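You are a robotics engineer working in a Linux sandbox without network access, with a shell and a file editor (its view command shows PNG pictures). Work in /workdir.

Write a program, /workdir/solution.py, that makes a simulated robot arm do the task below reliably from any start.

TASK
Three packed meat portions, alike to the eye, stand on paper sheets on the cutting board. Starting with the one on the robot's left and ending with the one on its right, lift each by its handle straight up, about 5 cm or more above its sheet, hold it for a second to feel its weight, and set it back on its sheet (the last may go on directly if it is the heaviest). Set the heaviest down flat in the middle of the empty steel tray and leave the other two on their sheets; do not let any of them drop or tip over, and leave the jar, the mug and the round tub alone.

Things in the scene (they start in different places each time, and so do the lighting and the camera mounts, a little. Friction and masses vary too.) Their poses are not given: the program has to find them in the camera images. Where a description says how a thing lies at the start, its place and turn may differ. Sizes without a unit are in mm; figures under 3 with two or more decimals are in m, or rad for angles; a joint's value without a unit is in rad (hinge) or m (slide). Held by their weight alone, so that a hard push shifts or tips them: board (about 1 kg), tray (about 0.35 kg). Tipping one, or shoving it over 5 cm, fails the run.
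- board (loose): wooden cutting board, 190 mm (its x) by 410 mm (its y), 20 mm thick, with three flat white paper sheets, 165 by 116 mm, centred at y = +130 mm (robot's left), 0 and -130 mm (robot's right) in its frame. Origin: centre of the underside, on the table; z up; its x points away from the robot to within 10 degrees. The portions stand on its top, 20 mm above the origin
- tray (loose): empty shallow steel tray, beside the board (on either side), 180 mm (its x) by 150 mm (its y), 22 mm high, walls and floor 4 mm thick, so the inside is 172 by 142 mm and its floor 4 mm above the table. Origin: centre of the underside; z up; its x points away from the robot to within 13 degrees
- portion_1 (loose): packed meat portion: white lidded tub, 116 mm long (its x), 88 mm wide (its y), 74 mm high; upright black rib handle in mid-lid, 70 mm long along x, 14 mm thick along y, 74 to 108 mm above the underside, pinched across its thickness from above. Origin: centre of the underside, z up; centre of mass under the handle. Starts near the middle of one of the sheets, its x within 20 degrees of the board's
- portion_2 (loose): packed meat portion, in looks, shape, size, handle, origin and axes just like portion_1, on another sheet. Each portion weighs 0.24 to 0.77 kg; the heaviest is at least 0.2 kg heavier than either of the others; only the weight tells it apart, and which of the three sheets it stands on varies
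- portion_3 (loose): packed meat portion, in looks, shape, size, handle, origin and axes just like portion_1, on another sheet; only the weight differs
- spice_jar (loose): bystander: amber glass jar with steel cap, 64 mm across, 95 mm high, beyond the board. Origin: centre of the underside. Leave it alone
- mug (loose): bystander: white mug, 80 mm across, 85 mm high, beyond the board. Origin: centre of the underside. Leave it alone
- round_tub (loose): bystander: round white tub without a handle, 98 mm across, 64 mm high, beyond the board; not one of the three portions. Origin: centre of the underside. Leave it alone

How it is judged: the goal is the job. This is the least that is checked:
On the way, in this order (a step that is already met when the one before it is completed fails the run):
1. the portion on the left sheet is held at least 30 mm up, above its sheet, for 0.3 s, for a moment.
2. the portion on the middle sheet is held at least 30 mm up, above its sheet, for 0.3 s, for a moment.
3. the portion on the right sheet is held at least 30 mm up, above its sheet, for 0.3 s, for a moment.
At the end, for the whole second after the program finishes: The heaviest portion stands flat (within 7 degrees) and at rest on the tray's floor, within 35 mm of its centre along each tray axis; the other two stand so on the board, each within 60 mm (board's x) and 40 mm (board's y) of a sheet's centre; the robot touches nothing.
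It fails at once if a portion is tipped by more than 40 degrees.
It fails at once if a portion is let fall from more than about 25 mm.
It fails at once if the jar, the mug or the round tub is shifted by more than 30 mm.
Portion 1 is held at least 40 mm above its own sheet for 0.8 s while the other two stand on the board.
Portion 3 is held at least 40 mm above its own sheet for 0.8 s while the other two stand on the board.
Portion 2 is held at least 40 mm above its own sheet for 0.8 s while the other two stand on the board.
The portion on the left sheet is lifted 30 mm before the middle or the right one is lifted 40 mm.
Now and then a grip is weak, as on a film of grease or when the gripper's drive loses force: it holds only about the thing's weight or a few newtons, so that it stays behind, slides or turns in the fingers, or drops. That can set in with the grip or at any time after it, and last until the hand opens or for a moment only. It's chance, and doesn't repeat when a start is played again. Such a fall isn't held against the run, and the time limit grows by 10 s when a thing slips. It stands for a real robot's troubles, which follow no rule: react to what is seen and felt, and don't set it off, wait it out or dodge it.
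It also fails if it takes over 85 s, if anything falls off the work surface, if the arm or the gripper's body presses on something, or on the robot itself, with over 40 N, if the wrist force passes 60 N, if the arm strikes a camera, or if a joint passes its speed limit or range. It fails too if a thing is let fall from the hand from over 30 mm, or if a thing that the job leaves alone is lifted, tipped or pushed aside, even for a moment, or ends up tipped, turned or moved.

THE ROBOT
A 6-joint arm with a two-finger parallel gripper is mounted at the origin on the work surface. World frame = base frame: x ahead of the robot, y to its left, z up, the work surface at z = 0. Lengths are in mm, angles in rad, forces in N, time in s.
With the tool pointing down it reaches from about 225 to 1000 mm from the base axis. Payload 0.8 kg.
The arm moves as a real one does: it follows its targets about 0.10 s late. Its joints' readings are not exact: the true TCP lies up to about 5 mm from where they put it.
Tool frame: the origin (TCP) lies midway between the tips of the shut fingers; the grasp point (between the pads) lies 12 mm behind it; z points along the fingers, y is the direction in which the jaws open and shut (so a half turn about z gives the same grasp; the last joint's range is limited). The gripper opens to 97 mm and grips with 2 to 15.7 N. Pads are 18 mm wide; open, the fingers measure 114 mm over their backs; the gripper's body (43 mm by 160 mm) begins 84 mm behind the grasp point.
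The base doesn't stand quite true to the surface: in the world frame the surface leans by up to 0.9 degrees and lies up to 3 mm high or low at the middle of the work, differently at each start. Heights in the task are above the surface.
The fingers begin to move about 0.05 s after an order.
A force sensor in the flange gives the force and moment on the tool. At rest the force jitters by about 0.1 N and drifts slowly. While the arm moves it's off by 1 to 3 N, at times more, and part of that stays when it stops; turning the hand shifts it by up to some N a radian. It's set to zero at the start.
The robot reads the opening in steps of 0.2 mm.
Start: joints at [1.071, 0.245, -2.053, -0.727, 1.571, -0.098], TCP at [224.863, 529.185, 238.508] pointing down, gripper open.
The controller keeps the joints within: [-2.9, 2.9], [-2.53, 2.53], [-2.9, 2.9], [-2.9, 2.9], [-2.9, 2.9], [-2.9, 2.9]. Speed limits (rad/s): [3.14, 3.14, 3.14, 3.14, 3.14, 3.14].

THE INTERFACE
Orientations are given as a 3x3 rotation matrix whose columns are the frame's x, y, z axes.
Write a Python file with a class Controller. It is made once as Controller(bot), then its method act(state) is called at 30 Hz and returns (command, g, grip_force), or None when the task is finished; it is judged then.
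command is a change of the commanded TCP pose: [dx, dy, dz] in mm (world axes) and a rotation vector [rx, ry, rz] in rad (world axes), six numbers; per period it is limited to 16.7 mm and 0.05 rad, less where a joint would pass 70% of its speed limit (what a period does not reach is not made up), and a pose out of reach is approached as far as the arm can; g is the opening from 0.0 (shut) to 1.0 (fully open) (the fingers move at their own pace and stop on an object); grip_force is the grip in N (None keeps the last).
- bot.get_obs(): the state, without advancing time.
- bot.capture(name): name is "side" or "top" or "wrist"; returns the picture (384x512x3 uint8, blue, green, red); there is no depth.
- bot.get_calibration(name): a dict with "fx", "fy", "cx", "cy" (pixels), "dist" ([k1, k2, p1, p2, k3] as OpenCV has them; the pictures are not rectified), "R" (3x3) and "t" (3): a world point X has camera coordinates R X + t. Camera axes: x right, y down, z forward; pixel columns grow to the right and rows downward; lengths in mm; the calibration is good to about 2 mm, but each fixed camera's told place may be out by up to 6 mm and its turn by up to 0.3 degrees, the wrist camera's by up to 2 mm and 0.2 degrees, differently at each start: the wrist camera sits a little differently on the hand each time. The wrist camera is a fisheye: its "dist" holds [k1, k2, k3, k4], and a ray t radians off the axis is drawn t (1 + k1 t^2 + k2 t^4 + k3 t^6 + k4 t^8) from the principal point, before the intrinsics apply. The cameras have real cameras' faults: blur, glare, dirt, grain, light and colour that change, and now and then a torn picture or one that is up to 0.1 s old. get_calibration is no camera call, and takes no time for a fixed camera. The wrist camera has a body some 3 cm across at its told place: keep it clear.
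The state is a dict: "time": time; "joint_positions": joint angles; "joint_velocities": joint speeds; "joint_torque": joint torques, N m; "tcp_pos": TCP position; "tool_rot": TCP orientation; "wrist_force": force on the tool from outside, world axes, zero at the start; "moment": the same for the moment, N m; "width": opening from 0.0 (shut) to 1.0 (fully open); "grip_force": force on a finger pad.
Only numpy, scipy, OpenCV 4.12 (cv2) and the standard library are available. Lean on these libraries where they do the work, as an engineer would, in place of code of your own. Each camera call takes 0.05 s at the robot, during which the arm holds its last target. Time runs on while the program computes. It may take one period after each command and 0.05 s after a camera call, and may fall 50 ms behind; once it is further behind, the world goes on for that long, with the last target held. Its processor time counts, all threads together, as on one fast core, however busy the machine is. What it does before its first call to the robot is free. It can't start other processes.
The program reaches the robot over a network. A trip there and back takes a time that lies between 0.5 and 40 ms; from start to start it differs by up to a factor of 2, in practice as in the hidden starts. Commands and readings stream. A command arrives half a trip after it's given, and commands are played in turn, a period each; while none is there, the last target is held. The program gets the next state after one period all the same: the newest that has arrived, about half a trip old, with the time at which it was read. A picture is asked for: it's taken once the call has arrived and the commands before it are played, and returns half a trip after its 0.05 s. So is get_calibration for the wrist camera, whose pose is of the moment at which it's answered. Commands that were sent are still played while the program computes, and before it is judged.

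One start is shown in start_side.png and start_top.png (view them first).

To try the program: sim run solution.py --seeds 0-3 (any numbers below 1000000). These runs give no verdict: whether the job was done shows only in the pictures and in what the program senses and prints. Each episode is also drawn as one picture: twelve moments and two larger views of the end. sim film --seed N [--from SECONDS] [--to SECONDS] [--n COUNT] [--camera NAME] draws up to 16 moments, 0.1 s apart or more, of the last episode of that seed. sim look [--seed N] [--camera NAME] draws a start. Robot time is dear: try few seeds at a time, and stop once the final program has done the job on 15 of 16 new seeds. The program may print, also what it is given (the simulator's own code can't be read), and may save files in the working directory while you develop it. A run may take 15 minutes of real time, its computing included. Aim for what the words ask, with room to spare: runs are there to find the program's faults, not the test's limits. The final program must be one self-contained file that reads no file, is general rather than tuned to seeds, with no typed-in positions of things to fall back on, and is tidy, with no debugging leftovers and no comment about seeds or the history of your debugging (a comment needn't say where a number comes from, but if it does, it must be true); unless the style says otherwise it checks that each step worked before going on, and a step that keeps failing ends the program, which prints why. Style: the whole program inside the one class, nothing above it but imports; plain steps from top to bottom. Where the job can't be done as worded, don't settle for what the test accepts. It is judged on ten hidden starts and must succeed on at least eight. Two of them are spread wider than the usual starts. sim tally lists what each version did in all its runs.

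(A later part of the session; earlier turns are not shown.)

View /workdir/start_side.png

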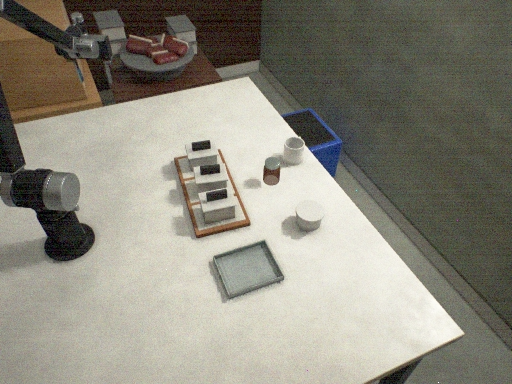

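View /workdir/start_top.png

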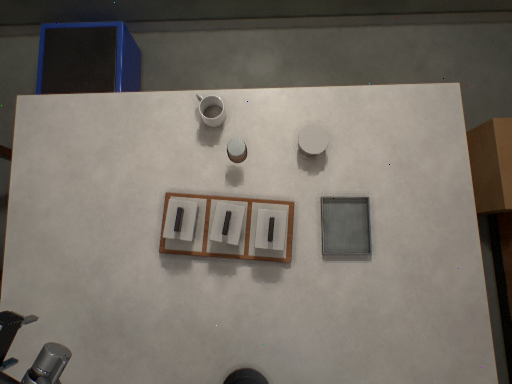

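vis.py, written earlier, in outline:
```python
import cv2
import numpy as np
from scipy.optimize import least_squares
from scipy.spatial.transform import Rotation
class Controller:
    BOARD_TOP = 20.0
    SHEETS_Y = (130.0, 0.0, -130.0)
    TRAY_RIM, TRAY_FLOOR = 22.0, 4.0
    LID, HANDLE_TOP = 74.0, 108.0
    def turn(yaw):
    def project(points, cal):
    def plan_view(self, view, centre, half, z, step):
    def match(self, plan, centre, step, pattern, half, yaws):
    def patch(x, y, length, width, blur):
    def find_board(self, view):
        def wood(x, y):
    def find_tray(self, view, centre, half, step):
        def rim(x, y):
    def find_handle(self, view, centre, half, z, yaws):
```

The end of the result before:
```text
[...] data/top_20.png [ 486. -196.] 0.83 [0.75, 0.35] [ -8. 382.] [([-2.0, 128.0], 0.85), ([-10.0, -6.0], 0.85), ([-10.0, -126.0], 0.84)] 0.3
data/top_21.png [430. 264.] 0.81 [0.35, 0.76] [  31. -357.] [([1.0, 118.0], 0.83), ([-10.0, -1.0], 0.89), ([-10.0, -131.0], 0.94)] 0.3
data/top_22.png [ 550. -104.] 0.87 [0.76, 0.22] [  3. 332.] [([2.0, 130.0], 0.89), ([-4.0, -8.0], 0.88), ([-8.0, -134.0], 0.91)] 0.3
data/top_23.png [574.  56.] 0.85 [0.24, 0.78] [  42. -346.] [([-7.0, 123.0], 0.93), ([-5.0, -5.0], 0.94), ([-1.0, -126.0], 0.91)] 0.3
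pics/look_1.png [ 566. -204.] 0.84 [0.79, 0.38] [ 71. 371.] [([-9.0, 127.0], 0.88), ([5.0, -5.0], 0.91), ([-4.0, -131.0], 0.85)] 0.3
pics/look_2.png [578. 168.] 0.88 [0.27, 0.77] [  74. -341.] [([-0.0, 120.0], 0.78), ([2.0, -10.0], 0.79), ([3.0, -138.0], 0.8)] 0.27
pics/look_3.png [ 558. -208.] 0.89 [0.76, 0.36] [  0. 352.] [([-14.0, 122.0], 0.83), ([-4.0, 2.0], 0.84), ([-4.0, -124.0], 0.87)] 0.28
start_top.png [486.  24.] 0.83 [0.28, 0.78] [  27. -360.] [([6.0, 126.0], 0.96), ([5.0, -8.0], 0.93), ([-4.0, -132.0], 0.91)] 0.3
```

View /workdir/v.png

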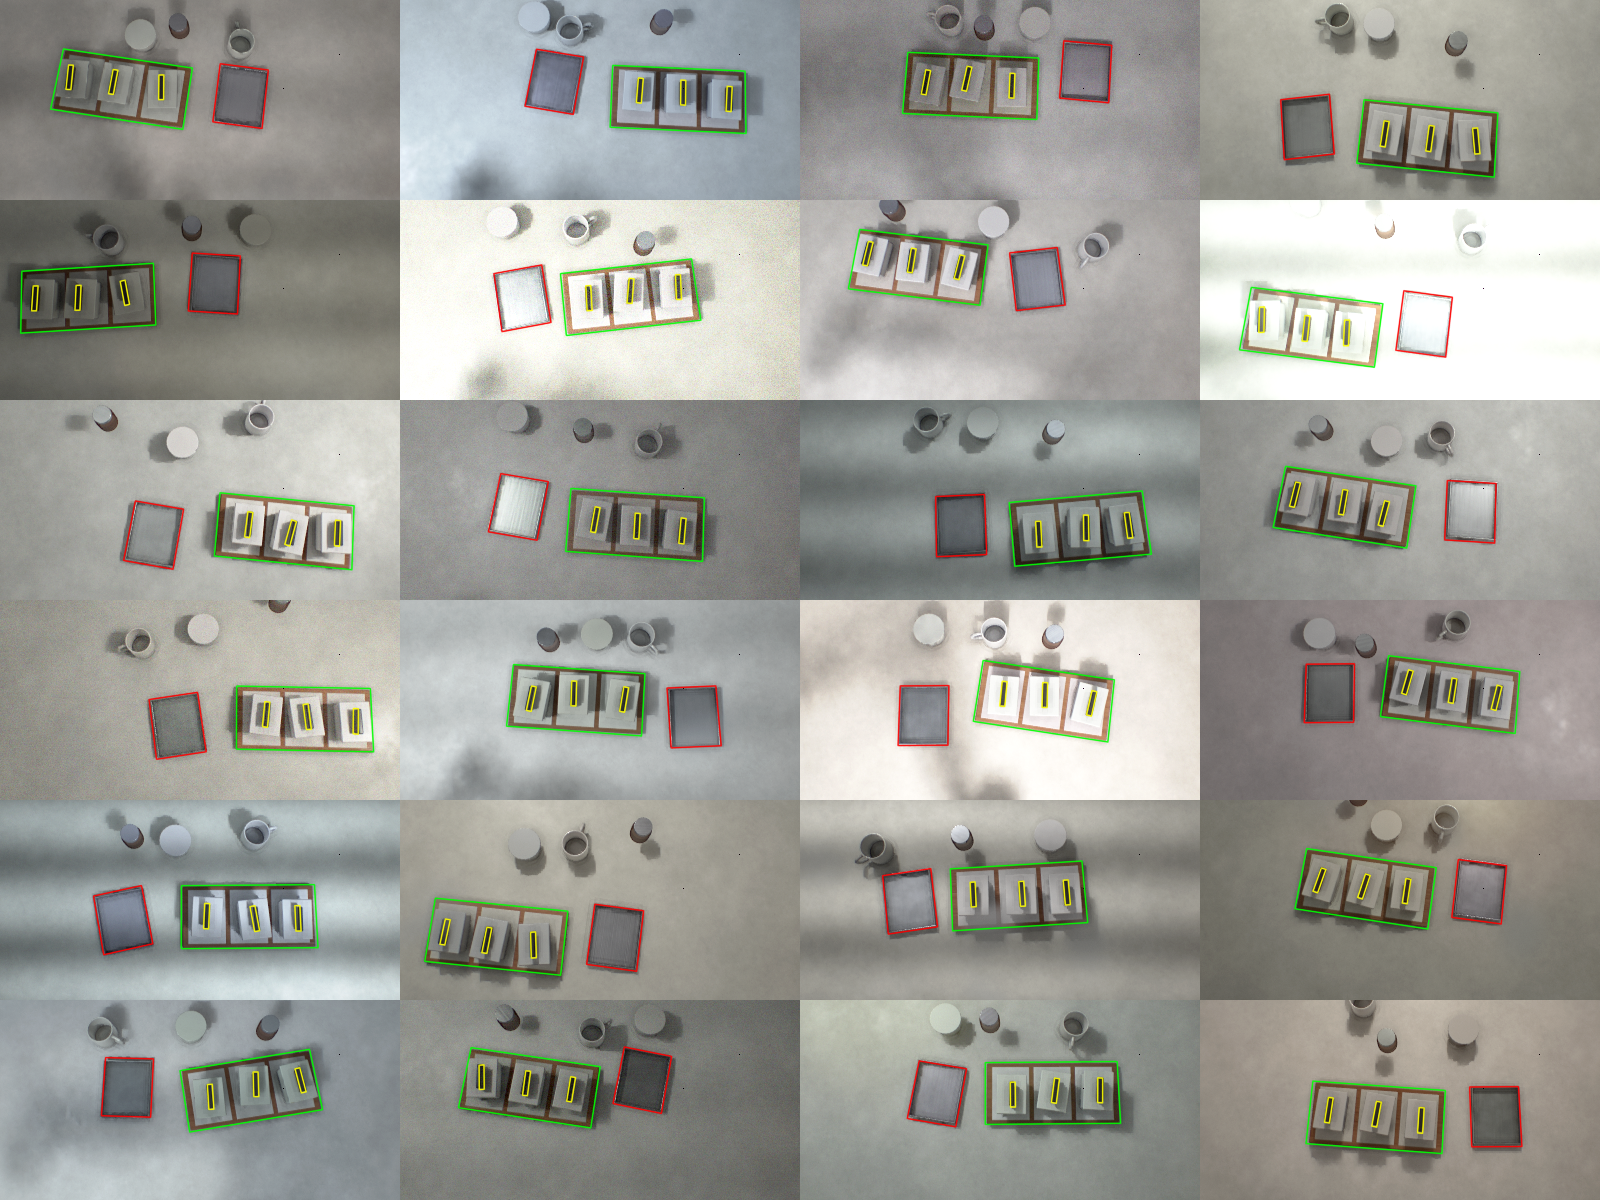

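```bash
cd /workdir; cp vis.py probe2.py; cat >> probe2.py <<'E'

    def __init__(self, bot):
        self.bot=bot; self.steps=self.run(); self.log=[]; self.views=[]; self.g=1.0; self.tag=''
    def act(self, st):
        self.state=st
        c=next(self.steps,None)
        self.log.append(dict(st,cmd=self.pos.copy(),tag=self.tag))
        if c is None:
            import pickle
            n='data/q_%d.pkl'%abs(self.bot.get_calibration('top')['t'][0]*1000); print(n)
            pickle.dump((self.log,self.views),open(n,'wb')); return None
        return c,self.g,15.7
    def wait(self,t):
        for _ in range(int(t*30)): yield np.zeros(6)
    def move(self,p,yaw,v=300,stop=None):
        p=np.array(p,float)
        R=Rotation.from_euler('xz',[np.pi,yaw]); rv=(R*self.rot.inv()).as_rotvec(); d=p-self.pos
        T=max(1.875*np.linalg.norm(d)/v,1.875*np.linalg.norm(rv)/1.2,np.sqrt(5.8*np.linalg.norm(d)/800),.2)
        u=np.linspace(0,1,int(T*30)+2); s=u**3*(10-15*u+6*u*u)
        for k in np.diff(s):
            self.pos=self.pos+k*d; yield np.r_[k*d,k*rv]
        self.rot=R
    def snap(self,info):
        self.views.append((self.bot.capture('wrist'),self.bot.get_calibration('wrist'),info,self.state))
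    def run(self):
        self.pos=self.state['tcp_pos'].copy(); self.rot=Rotation.from_matrix(self.state['tool_rot'])
        c=self; v=(self.bot.capture('top').astype(np.float32),self.bot.get_calibration('top'))
        b,by,bs=c.find_board(v)
        tr=max([c.find_tray(v,b+c.turn(by)@[0,s*370],(260,230),2.5) for s in (1,-1)],key=lambda a:a[2])
        H=[c.find_handle(v,b+c.turn(by)@[0,s],(85,65),120,by+np.radians(np.arange(-30,31,3))) for s in c.SHEETS_Y]
        for i,(p,yaw,_) in enumerate(H):
            self.tag='go'; self.g=.6
            yield from self.move([*p,165],yaw,400); yield from self.wait(.4); self.snap((p,yaw))
            self.tag='down'
            yield from self.move([*p,112],yaw); yield from self.wait(.5); self.snap((p,yaw))
            f0=self.state['wrist_force'][2]; self.tag='touch'
            while self.state['wrist_force'][2]-f0<4 and self.pos[2]>80:
                self.pos[2]-=.5; yield np.array([0,0,-.5,0,0,0])
            z=self.state['tcp_pos'][2]; print('touch',z)
            yield from self.move([*p,z+6],yaw); self.tag='base'; yield from self.wait(.6)
            self.g=0; self.tag='close'; yield from self.wait(1.2)
            self.tag='lift'; yield from self.move([*p,z+66],yaw,120)
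            self.tag='hold'; yield from self.wait(1.5); self.snap((p,yaw))
            self.tag='lower'; yield from self.move([*p,z+5],yaw,100); yield from self.wait(.4)
            self.tag='open'; self.g=.6; yield from self.wait(1)
            self.tag='up'; yield from self.move([*p,z+66],yaw,120); self.tag='empty'; yield from self.wait(1)
        yield from self.move([*tr[0],165],tr[1]); yield from self.wait(.4); self.snap(tr[:2])
E
sim run probe2.py --seeds 11-12
cat > pl.py <<'E'
import pickle,sys,glob,numpy as np,cv2
rows=[];ims=[]
for f in sorted(glob.glob('data/q_*.pkl')):
    log,V=pickle.load(open(f,'rb'))
    ims.append(np.hstack([V[i][0] for i in (0,3,5,9)]))
    im=np.full((600,2048,3),255,np.uint8); t=np.array([l['time'] for l in log]); X=t/t[-1]*2040
    for n in range(-10,11,2): cv2.line(im,(0,300-n*25),(2048,300-n*25),(220,)*3); cv2.putText(im,str(n),(0,300-n*25),0,.4,(0,0,0))
    for fn,col in [(lambda l:l['wrist_force'][2],(0,0,255)),(lambda l:l['wrist_force'][0],(200,200,0)),(lambda l:l['wrist_force'][1],(0,180,0)),(lambda l:l['tcp_pos'][2]/20,(255,0,0)),(lambda l:l['width']*10,(0,0,0)),(lambda l:l['grip_force']/2,(255,0,255))]:
        cv2.polylines(im,[np.int32(np.c_[X,[300-25*fn(l) for l in log]])],False,col)
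    rows.append(im)
    np.set_printoptions(precision=2,suppress=True,linewidth=200)
    for i in range(1,len(log)):
        if log[i]['tag']!=log[i-1]['tag']:
            l=log[i-1];print('%.1f'%l['time'],l['tag'],np.mean([k['wrist_force'] for k in log[i-6:i]],0),l['moment'],l['tcp_pos']-l['cmd'],round(l['width']*97,1),round(l['grip_force'],1),np.mean([k['joint_torque'] for k in log[i-6:i]],0))
cv2.imwrite('v.png',np.vstack(ims));cv2.imwrite('w.png',np.vstack(rows))
E
python3 pl.py
```

View /workdir/v.png

View /workdir/w.png

```text
seed 11: ran (45.03 s, 0.22 s of it while the program computed)
  peaks (forces smoothed over 0.04 s; joint_speed as a share of its limit): {'wrist_N': 19.55, 'joint_speed': 0.21}
  printed:
    touch 89.28298338670956
    touch 89.71300775590177
    touch 90.23954250989182
    data/q_33459.pkl
seed 12: ran (47.34 s, 0.17 s of it while the program computed)
  peaks (forces smoothed over 0.04 s; joint_speed as a share of its limit): {'wrist_N': 12.83, 'joint_speed': 0.33}
  printed:
    touch 95.6492875996627
    touch 96.22731777229757
    touch 97.29782165281772
    data/q_58591.pkl
seed 11 drawn, picture: /workdir/pics/film_4_11.png
seed 12 drawn, picture: /workdir/pics/film_4_12.png
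2 run
2.4 go [-2.31  1.96  0.56] [ 0.   -0.01  0.01] [0.03 0.45 0.91] 58.1 0.0 [-4.01 -5.89 10.54 -2.31 -0.31  0.22]
3.6 down [-2.19  2.12  0.51] [-0.   -0.01  0.01] [0.32 0.62 0.16] 58.1 0.0 [ -4.83 -14.73   2.37  -2.31  -0.3    0.24]
5.7 touch [-5.47  0.46 10.85] [ 0.03 -0.44  0.12] [ 1.21  0.29 -5.98] 58.3 2.8 [ -2.2  -13.77   2.09  -0.63  -0.04   0.16]
6.3 base [-2.69  2.2   0.25] [-0.01  0.01  0.04] [-0.63 -0.68 -0.38] 58.1 0.0 [ -0.93 -27.73   6.92  -0.65   0.35   0.08]
7.5 close [-2.7   2.18 -3.15] [-0.    0.01  0.03] [0.07 0.15 0.51] 14.0 15.7 [  2.32 -27.85  10.2   -1.02   0.1   -0.06]
8.5 lift [-2.61  1.8  -2.62] [-0.   -0.    0.03] [ 0.75  0.45 -0.19] 14.0 15.7 [  4.5  -25.73  11.01  -1.01  -0.29  -0.2 ]
10.0 hold [-2.68  1.87 -2.68] [-0.02  0.01  0.03] [0.05 0.63 0.96] 14.0 15.7 [  4.78 -21.71  11.53  -1.25  -0.27  -0.25]
11.7 lower [-2.68  1.32  0.67] [-0.25  0.18  0.01] [0.48 0.86 1.37] 14.0 15.7 [ 1.94 -7.5   2.4  -2.68 -0.2  -0.14]
12.7 open [-2.17  2.    0.48] [-0.   -0.02  0.02] [-0.07  0.55  0.39] 58.1 0.0 [-0.29 -7.41  2.08 -1.09 -0.06 -0.06]
13.6 up [-2.83  1.67  0.31] [-0.   -0.01  0.02] [ 0.06  0.63 -0.63] 58.1 0.0 [ -2.39 -23.93   9.86  -0.62   0.     0.04]
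14.6 empty [-2.51  1.92 -0.28] [-0.01 -0.02  0.04] [0.38 0.83 1.2 ] 58.1 0.0 [ -4.62 -22.27  10.6   -0.78   0.11   0.05]
16.0 go [-2.26  2.22  0.56] [-0.   -0.    0.03] [0.61 0.31 1.03] 58.1 0.0 [ -3.1  -20.19   2.64  -2.34   0.28  -0.23]
17.3 down [-2.59  2.42  0.42] [-0.02 -0.02  0.03] [0.37 0.29 1.33] 58.1 0.0 [-1.06 -3.03  2.05 -2.3   0.27 -0.28]
19.3 touch [-6.81  0.85 14.89] [ 0.1  -0.58  0.12] [ 0.68  0.29 -5.91] 58.3 1.9 [  2.77 -11.56   1.47  -0.43   0.12  -0.23]
19.9 base [-2.39  1.94 -0.03] [-0.01 -0.01  0.03] [-1.48 -0.55 -0.49] 58.1 0.0 [  3.78 -24.51   7.87  -0.67   0.23   0.13]
21.1 close [-4.14  0.81  2.52] [-0.36  0.25  0.01] [0.18 0.7  0.78] 14.0 15.7 [  4.26 -24.68   7.72  -0.75  -0.12   0.18]
22.1 lift [-2.79  2.82 -6.04] [-0.02 -0.01  0.03] [ 0.03  0.42 -0.7 ] 14.0 15.7 [  4.25 -23.34  11.58  -1.53  -0.32   0.26]
23.6 hold [-2.33  1.83 -6.72] [-0.    0.02  0.04] [0.56 0.53 1.16] 14.0 15.7 [  4.18 -19.41  12.1   -2.22  -0.27   0.26]
25.2 lower [-4.58  1.37  0.81] [-0.27  0.54  0.02] [1.06 0.73 1.79] 14.0 15.7 [ 4.08 -3.64  1.9  -2.76 -0.08  0.02]
26.2 open [-2.6   1.99  0.7 ] [-0.01 -0.02  0.03] [0.11 0.35 0.58] 58.1 0.0 [ 4.03 -4.48  1.02 -0.65  0.11 -0.13]
27.2 up [-2.31  1.92  0.28] [-0.01 -0.    0.03] [-1.45 -0.29 -2.69] 58.1 0.0 [  4.08 -20.24   9.27  -0.68   0.25  -0.23]
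28.2 empty [-2.75  2.06 -0.04] [0.   0.02 0.03] [0.15 0.45 0.5 ] 58.1 0.0 [  3.99 -24.21   9.61  -0.75   0.31  -0.16]
29.5 go [-2.78  2.39  0.57] [-0.02 -0.02  0.02] [0.45 0.85 1.24] 58.1 0.0 [ -4.59 -16.97   2.37  -2.35   0.3   -0.22]
30.8 down [-2.26  2.72  0.64] [-0.01 -0.01  0.03] [0.4 0.3 1.4] 58.1 0.0 [-3.61 -1.11  1.39 -2.31  0.2  -0.23]
32.8 touch [-6.71  2.35 15.69] [-0.14 -0.43  0.1 ] [ 0.44  0.08 -5.96] 58.1 2.5 [  0.2  -11.44   0.81   0.03   0.11  -0.12]
33.4 base [-2.77  2.45 -0.11] [-0.01 -0.01  0.02] [-1.    0.01 -0.05] 58.1 0.0 [  1.15 -22.54   7.49  -0.65   0.34  -0.08]
34.6 close [-2.61  2.5   0.65] [-0.05  0.03  0.04] [0.24 0.44 0.77] 14.0 15.6 [  3.61 -22.52   7.2   -0.75   0.09  -0.07]
35.5 lift [-3.    2.49 -3.82] [-0.01  0.01  0.03] [ 0.24  0.45 -0.56] 14.0 15.6 [  4.47 -18.77   9.98  -1.16  -0.14  -0.06]
37.0 hold [-2.7   2.33 -3.71] [-0.01 -0.    0.02] [0.57 0.73 1.21] 14.0 15.6 [  4.75 -13.72  10.49  -1.55  -0.27  -0.01]
38.7 lower [-2.1   2.61  1.37] [-0.02 -0.15  0.03] [1.41 0.85 1.78] 14.0 15.6 [ 2.19 -1.64 -0.14 -2.13 -0.24  0.09]
39.7 open [-2.91  2.58  0.68] [-0.02 -0.01  0.03] [-0.32  0.59  0.37] 58.1 0.0 [-0.44 -2.68  0.42 -0.59 -0.16  0.1 ]
40.7 up [-2.12  2.9   0.03] [-0.01 -0.    0.03] [-2.8   0.2  -3.74] 58.1 0.0 [ -2.03 -17.51   8.81  -0.64  -0.18   0.11]
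4.1 go [ 0.19  3.05 -0.49] [-0.13  0.02  0.05] [0.22 0.54 0.82] 58.1 0.0 [-4.58 -2.08  9.73 -0.66  0.33  0.2 ]
5.4 down [0.68 2.68 0.27] [-0.09  0.04  0.04] [0.53 0.46 0.3 ] 58.1 0.0 [ -5.47 -11.92   1.28  -2.32   0.33   0.24]
7.0 touch [-1.62  4.21 11.03] [-0.65 -0.52  0.13] [ 0.78 -0.21 -6.04] 58.1 2.4 [ -1.47 -11.68   1.11  -0.25  -0.     0.15]
7.6 base [0.64 2.24 0.21] [-0.13  0.04  0.01] [-1.63  1.18 -0.52] 58.1 0.0 [ -0.14 -24.03   7.91  -0.63  -0.1   -0.06]
8.8 close [0.88 3.65 0.57] [-0.04  0.05  0.01] [-0.1  -0.03  0.7 ] 14.0 15.6 [  3.06 -24.33   8.05  -0.72   0.16  -0.17]
9.8 lift [ 0.91  2.32 -6.96] [-0.15  0.02  0.03] [-0.13  0.22 -1.06] 14.0 15.5 [  4.47 -23.04  11.77  -1.59   0.33  -0.05]
11.3 hold [ 0.47  2.36 -7.47] [-0.13 -0.    0.03] [0.6 0.6 1.1] 14.0 15.5 [  4.73 -19.55  12.33  -2.38   0.29   0.11]
13.0 lower [-0.89  3.85 -1.27] [-0.16  0.39 -0.01] [1.21 0.2  1.73] 14.0 15.6 [ 2.25 -4.7   1.68 -2.75  0.02  0.17]
14.0 open [0.33 2.67 0.56] [-0.11  0.    0.04] [0.43 0.69 0.74] 58.1 0.0 [-0.01 -4.03  1.01 -0.71 -0.27  0.08]
14.9 up [0.14 2.39 0.28] [-0.12  0.03  0.03] [-1.49  1.63 -3.23] 58.1 0.0 [ -1.45 -19.76   9.28  -0.58  -0.35   0.04]
15.9 empty [ 0.33  2.78 -0.26] [-0.13  0.02  0.05] [0.25 0.69 0.54] 58.1 0.0 [ -3.63 -23.96   9.61  -0.72  -0.36  -0.01]
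17.3 go [ 0.62  2.75 -0.42] [-0.13  0.04  0.04] [0.05 0.21 1.05] 58.1 0.0 [-2.89 -3.5   9.79 -0.64 -0.18 -0.27]
18.6 down [0.7  2.64 0.43] [-0.09  0.01  0.03] [0.23 0.06 0.25] 58.1 0.0 [ -0.62 -12.84   1.63  -2.33  -0.07  -0.2 ]
20.2 touch [-0.91  4.29 10.24] [-0.71 -0.27  0.12] [ 0.7  -0.47 -6.05] 58.1 3.4 [  2.77 -12.23   1.38  -0.19   0.22  -0.21]
20.8 base [ 0.86  2.92 -0.37] [-0.15  0.05  0.04] [-1.29  1.37 -0.5 ] 58.1 0.0 [  3.85 -25.28   7.46  -0.67   0.31  -0.  ]
22.0 close [0.56 2.43 0.17] [-0.37  0.1   0.03] [0.24 0.58 0.73] 14.0 15.7 [  4.94 -25.38   8.62  -0.58   0.28   0.21]
22.9 lift [ 1.15  2.68 -2.26] [-0.1   0.04  0.04] [ 0.59  0.39 -0.54] 14.0 15.7 [  4.35 -22.43  10.34  -1.     0.24   0.26]
24.4 hold [ 0.52  2.54 -2.68] [-0.12  0.04  0.04] [0.28 0.66 0.92] 14.0 15.7 [  2.56 -17.8   11.28  -1.31  -0.12   0.07]
26.1 lower [-0.48  4.21  3.52] [-0.02  0.29  0.03] [ 0.86 -0.06  1.71] 14.0 15.7 [ 0.44 -3.39  1.15 -1.98 -0.1  -0.21]
27.1 open [0.85 2.78 0.4 ] [-0.1   0.03  0.03] [0.06 0.66 0.23] 58.1 0.0 [-0.8  -5.18  1.38 -0.8   0.24 -0.23]
28.1 up [0.4  2.4  0.25] [-0.12  0.02  0.06] [-0.7   1.43 -2.55] 58.1 0.0 [ -1.65 -21.38   9.52  -0.62   0.31  -0.21]
29.1 empty [0.86 2.99 0.17] [-0.12  0.03  0.04] [0.27 0.59 0.6 ] 58.1 0.0 [ -2.93 -23.73   9.87  -0.77   0.32  -0.11]
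30.5 go [ 0.28  2.53 -0.04] [-0.11  0.01  0.03] [0.23 0.48 1.35] 58.1 0.0 [-3.77 -6.68 10.31 -0.64  0.26 -0.26]
31.7 down [0.28 2.33 0.44] [-0.09  0.01  0.03] [0.33 0.36 0.1 ] 58.1 0.0 [ -3.58 -15.25   2.49  -2.32   0.14  -0.21]
33.3 touch [-0.63  3.76  8.08] [-0.73 -0.35  0.09] [ 0.86 -0.33 -6.07] 58.1 2.9 [ -3.39 -13.59   2.26  -0.5   -0.05  -0.14]
33.9 base [ 1.02  2.49 -0.22] [-0.13  0.05  0.02] [-0.71  1.61 -0.57] 58.1 0.0 [ -3.32 -28.22   7.55  -0.65  -0.13  -0.19]
35.1 close [-0.31  2.6  -0.64] [-0.14  0.17 -0.  ] [0.01 0.41 0.63] 14.0 15.7 [ -3.31 -29.09   9.91  -0.66  -0.04  -0.13]
36.0 lift [ 0.49  2.9  -4.07] [-0.13  0.02  0.01] [ 0.35  0.07 -0.48] 14.0 15.6 [ -3.2  -27.31  11.73  -1.14   0.37  -0.17]
37.5 hold [ 0.37  2.82 -3.9 ] [-0.14  0.04  0.02] [0.24 0.52 0.93] 14.0 15.7 [ -2.98 -23.48  12.37  -1.53   0.26  -0.09]
39.2 lower [-0.31  2.82  0.65] [0.03 0.2  0.  ] [ 0.68 -0.04  1.63] 14.0 15.7 [-2.84 -7.93  2.88 -2.4  -0.04 -0.06]
40.2 open [0.41 2.49 0.2 ] [-0.11  0.02  0.04] [0.19 0.59 0.56] 58.1 0.0 [-2.67 -7.86  2.32 -1.41 -0.3  -0.07]
41.2 up [0.85 2.75 0.05] [-0.13  0.04  0.01] [ 0.22  0.43 -0.91] 58.1 0.0 [ -2.65 -24.7   10.06  -0.61  -0.27  -0.06]
```

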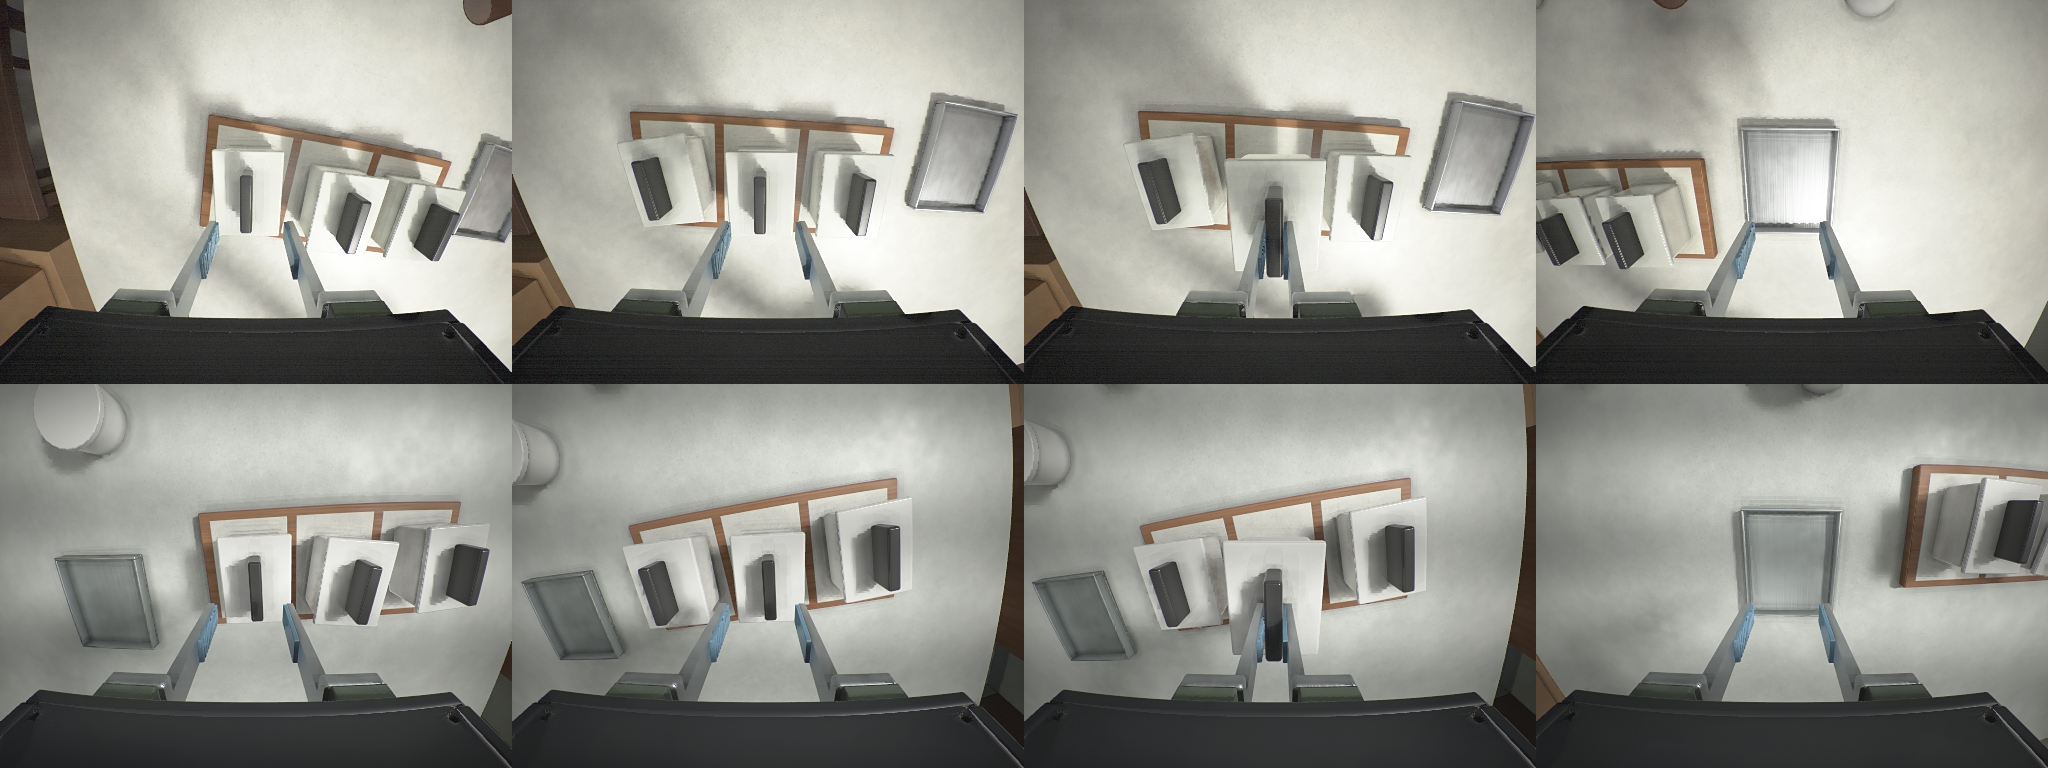

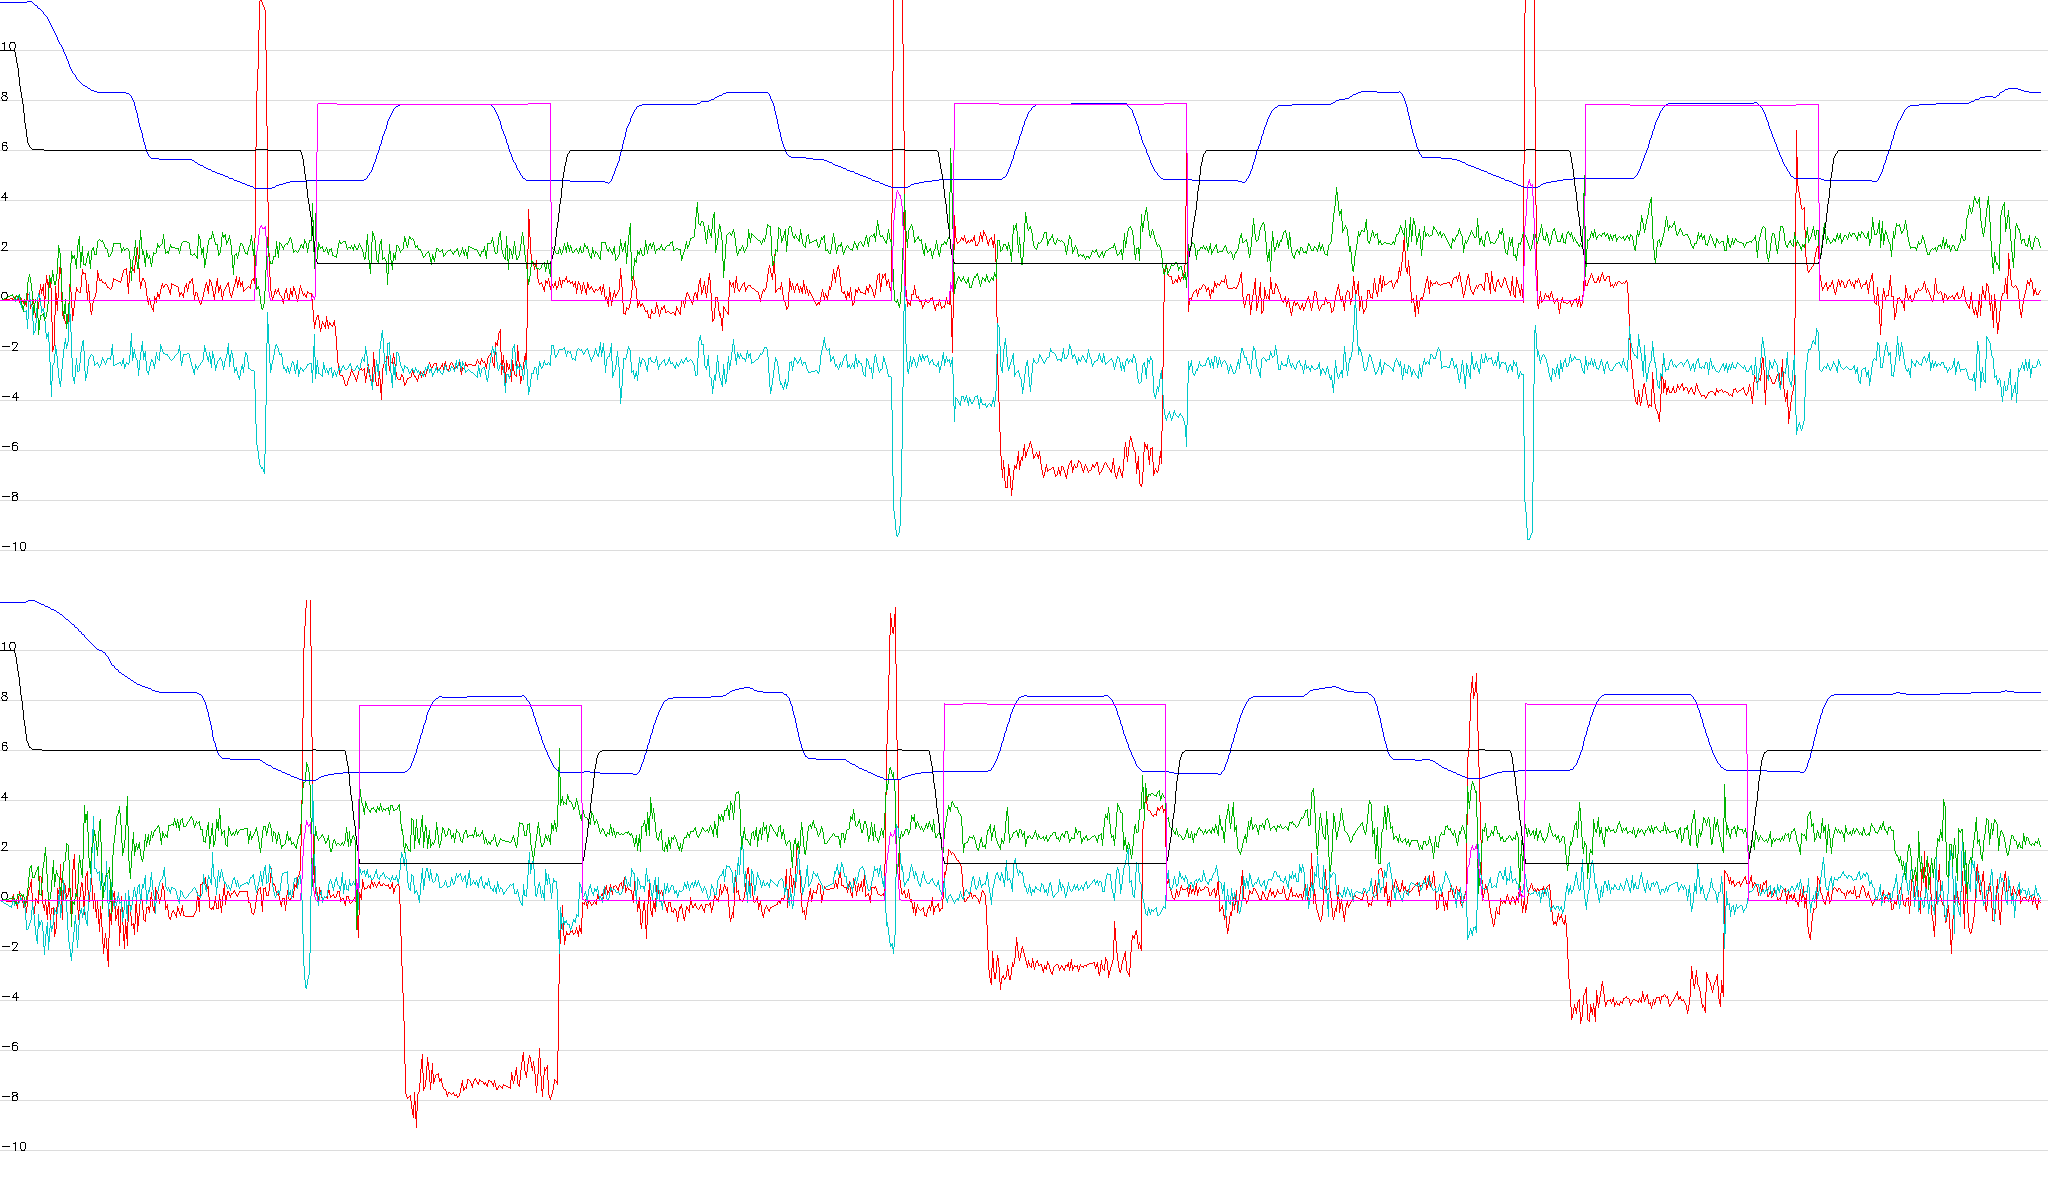

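```bash
cd /workdir; cat > t2.py <<'E'
from vis import *
import pickle,time,glob,itertools
from scipy.optimize import minimize
from scipy.ndimage import map_coordinates
c=Controller(); np.set_printoptions(precision=2,suppress=True,linewidth=200)
def outline(cal,pose,L=35):
    box=np.array(list(itertools.product((-L,L),(-7,7),(74,108))),float)
    px=c.project(Rotation.from_euler('z',pose[3]).apply(box)+pose[:3],cal)
    return cv2.convexHull(px.astype(np.float32))[:,0]
def contrast(g,cal,pose):
    h=outline(cal,pose); d=np.roll(h,-1,0)-h; l=np.linalg.norm(d,axis=1)
    n=d[:,::-1]*[1,-1]/l[:,None]
    p=h+np.linspace(.15,.85,12)[:,None,None]*d
    o,i=(map_coordinates(g,(p+s*n).T[::-1],order=1,mode='nearest') for s in (1,-1))
    return np.average((o-i).mean(1),weights=np.sqrt(l))
out=[]
for f in sorted(glob.glob('data/q_*')):
    log,V=pickle.load(open(f,'rb')); row=[]
    for k,(im,cal,(p,yaw),st) in enumerate(V):
        v=(im.astype(np.float32),cal); t=time.process_time()
        if k==9: print(c.find_tray(v,p,(160,150),1.5),p,yaw,time.process_time()-t); continue
        g=cv2.GaussianBlur(np.sqrt(v[0].max(2)),(0,0),.8)
        if k%3<2:
            q,y,s=c.find_handle(v,p,(90,80),120,yaw+np.radians(np.arange(-30,31,3)))
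            x0=np.r_[q,20,y]
            r=minimize(lambda x:-contrast(g,cal,x),x0,method='Nelder-Mead',options=dict(initial_simplex=x0+np.vstack([np.zeros(4),np.diag([-4,1.5,6,.04])]),xatol=.1,fatol=.005))
            print(k,q-p,round(s,2),r.x-[*p,-74,yaw],round(r.fun,2),r.nfev,round(time.process_time()-t,2)); x=r.x
        else:
            S=[contrast(g,cal,np.r_[st['tcp_pos']-[0,0,80+s],yaw]) for s in range(-10,30,3)];print(np.array(S)); x=np.r_[st['tcp_pos']-[0,0,80],yaw]
        b=cv2.resize(im[140:300,195:315],None,fx=3,fy=3,interpolation=cv2.INTER_CUBIC)
        cv2.polylines(b,[np.int32((outline(cal,x)-[195,140])*3+1.5)],True,(0,0,255)); row.append(b)
    out.append(np.hstack(row[:6]))
cv2.imwrite('v.png',np.vstack(out))
E
python3 t2.py
```

View /workdir/v.png

```text
0 [6. 8.] 0.86 [ 4.06  6.43 86.24 -0.01] -2.81 148 0.07
1 [6. 6.] 0.76 [-3.17  6.83 78.06 -0.01] -2.89 155 0.05
[0.32 0.21 0.18 0.16 0.18 0.29 0.81 0.65 0.73 0.92 0.95 0.91 0.79 0.62]
3 [6. 4.] 0.84 [ 7.25  3.07 92.74 -0.02] -2.87 96 0.04
4 [6. 4.] 0.75 [-2.14  4.64 79.86 -0.  ] -3.22 104 0.04
[0.23 0.11 0.09 0.11 0.09 0.45 0.86 0.67 0.79 0.87 0.84 0.85 0.82 0.73]
6 [8. 2.] 0.81 [-5.59  3.47 68.77  0.  ] -2.86 114 0.04
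7 [8. 2.] 0.75 [-2.88  3.21 77.63 -0.01] -3.1 122 0.04
[0.28 0.16 0.2  0.19 0.18 0.33 0.95 0.61 0.61 0.74 0.74 0.74 0.71 0.65]
(array([ 459.71, -104.33]), np.float64(-0.13962634015954636), 0.716246485710144) [ 455.21 -102.83] -0.13962634015954636 0.130504513
0 [ 0. -4.] 0.81 [-5.53 -4.55 93.33  0.06] -2.84 115 0.05
1 [-2. -4.] 0.71 [-10.04  -3.88  90.16   0.05] -2.36 105 0.05
[1.09 1.15 1.26 1.38 1.55 2.38 2.11 2.17 2.01 1.69 1.49 1.29 1.15 1.05]
3 [ 2. -6.] 0.8 [-7.71 -5.32 75.94  0.04] -3.1 99 0.04
4 [-2. -6.] 0.69 [-8.61 -5.22 91.76  0.05] -2.3 85 0.04
[1.11 1.17 1.37 1.56 1.65 1.94 2.27 1.89 2.01 1.98 1.76 1.48 1.24 1.11]
6 [ 2. -8.] 0.83 [ 2.87 -8.48 92.22  0.13] -2.11 73 0.04
7 [-2. -8.] 0.7 [-8.41 -8.91 90.92  0.06] -2.21 90 0.04
[1.11 1.13 1.27 1.42 1.43 1.53 2.17 1.62 1.67 1.8  1.72 1.5  1.24 1.05]
(array([427.18,  90.97]), np.float64(-0.13962634015954636), 0.7459080815315247) [424.18  93.97] -0.13962634015954636 0.12716496300000024
```

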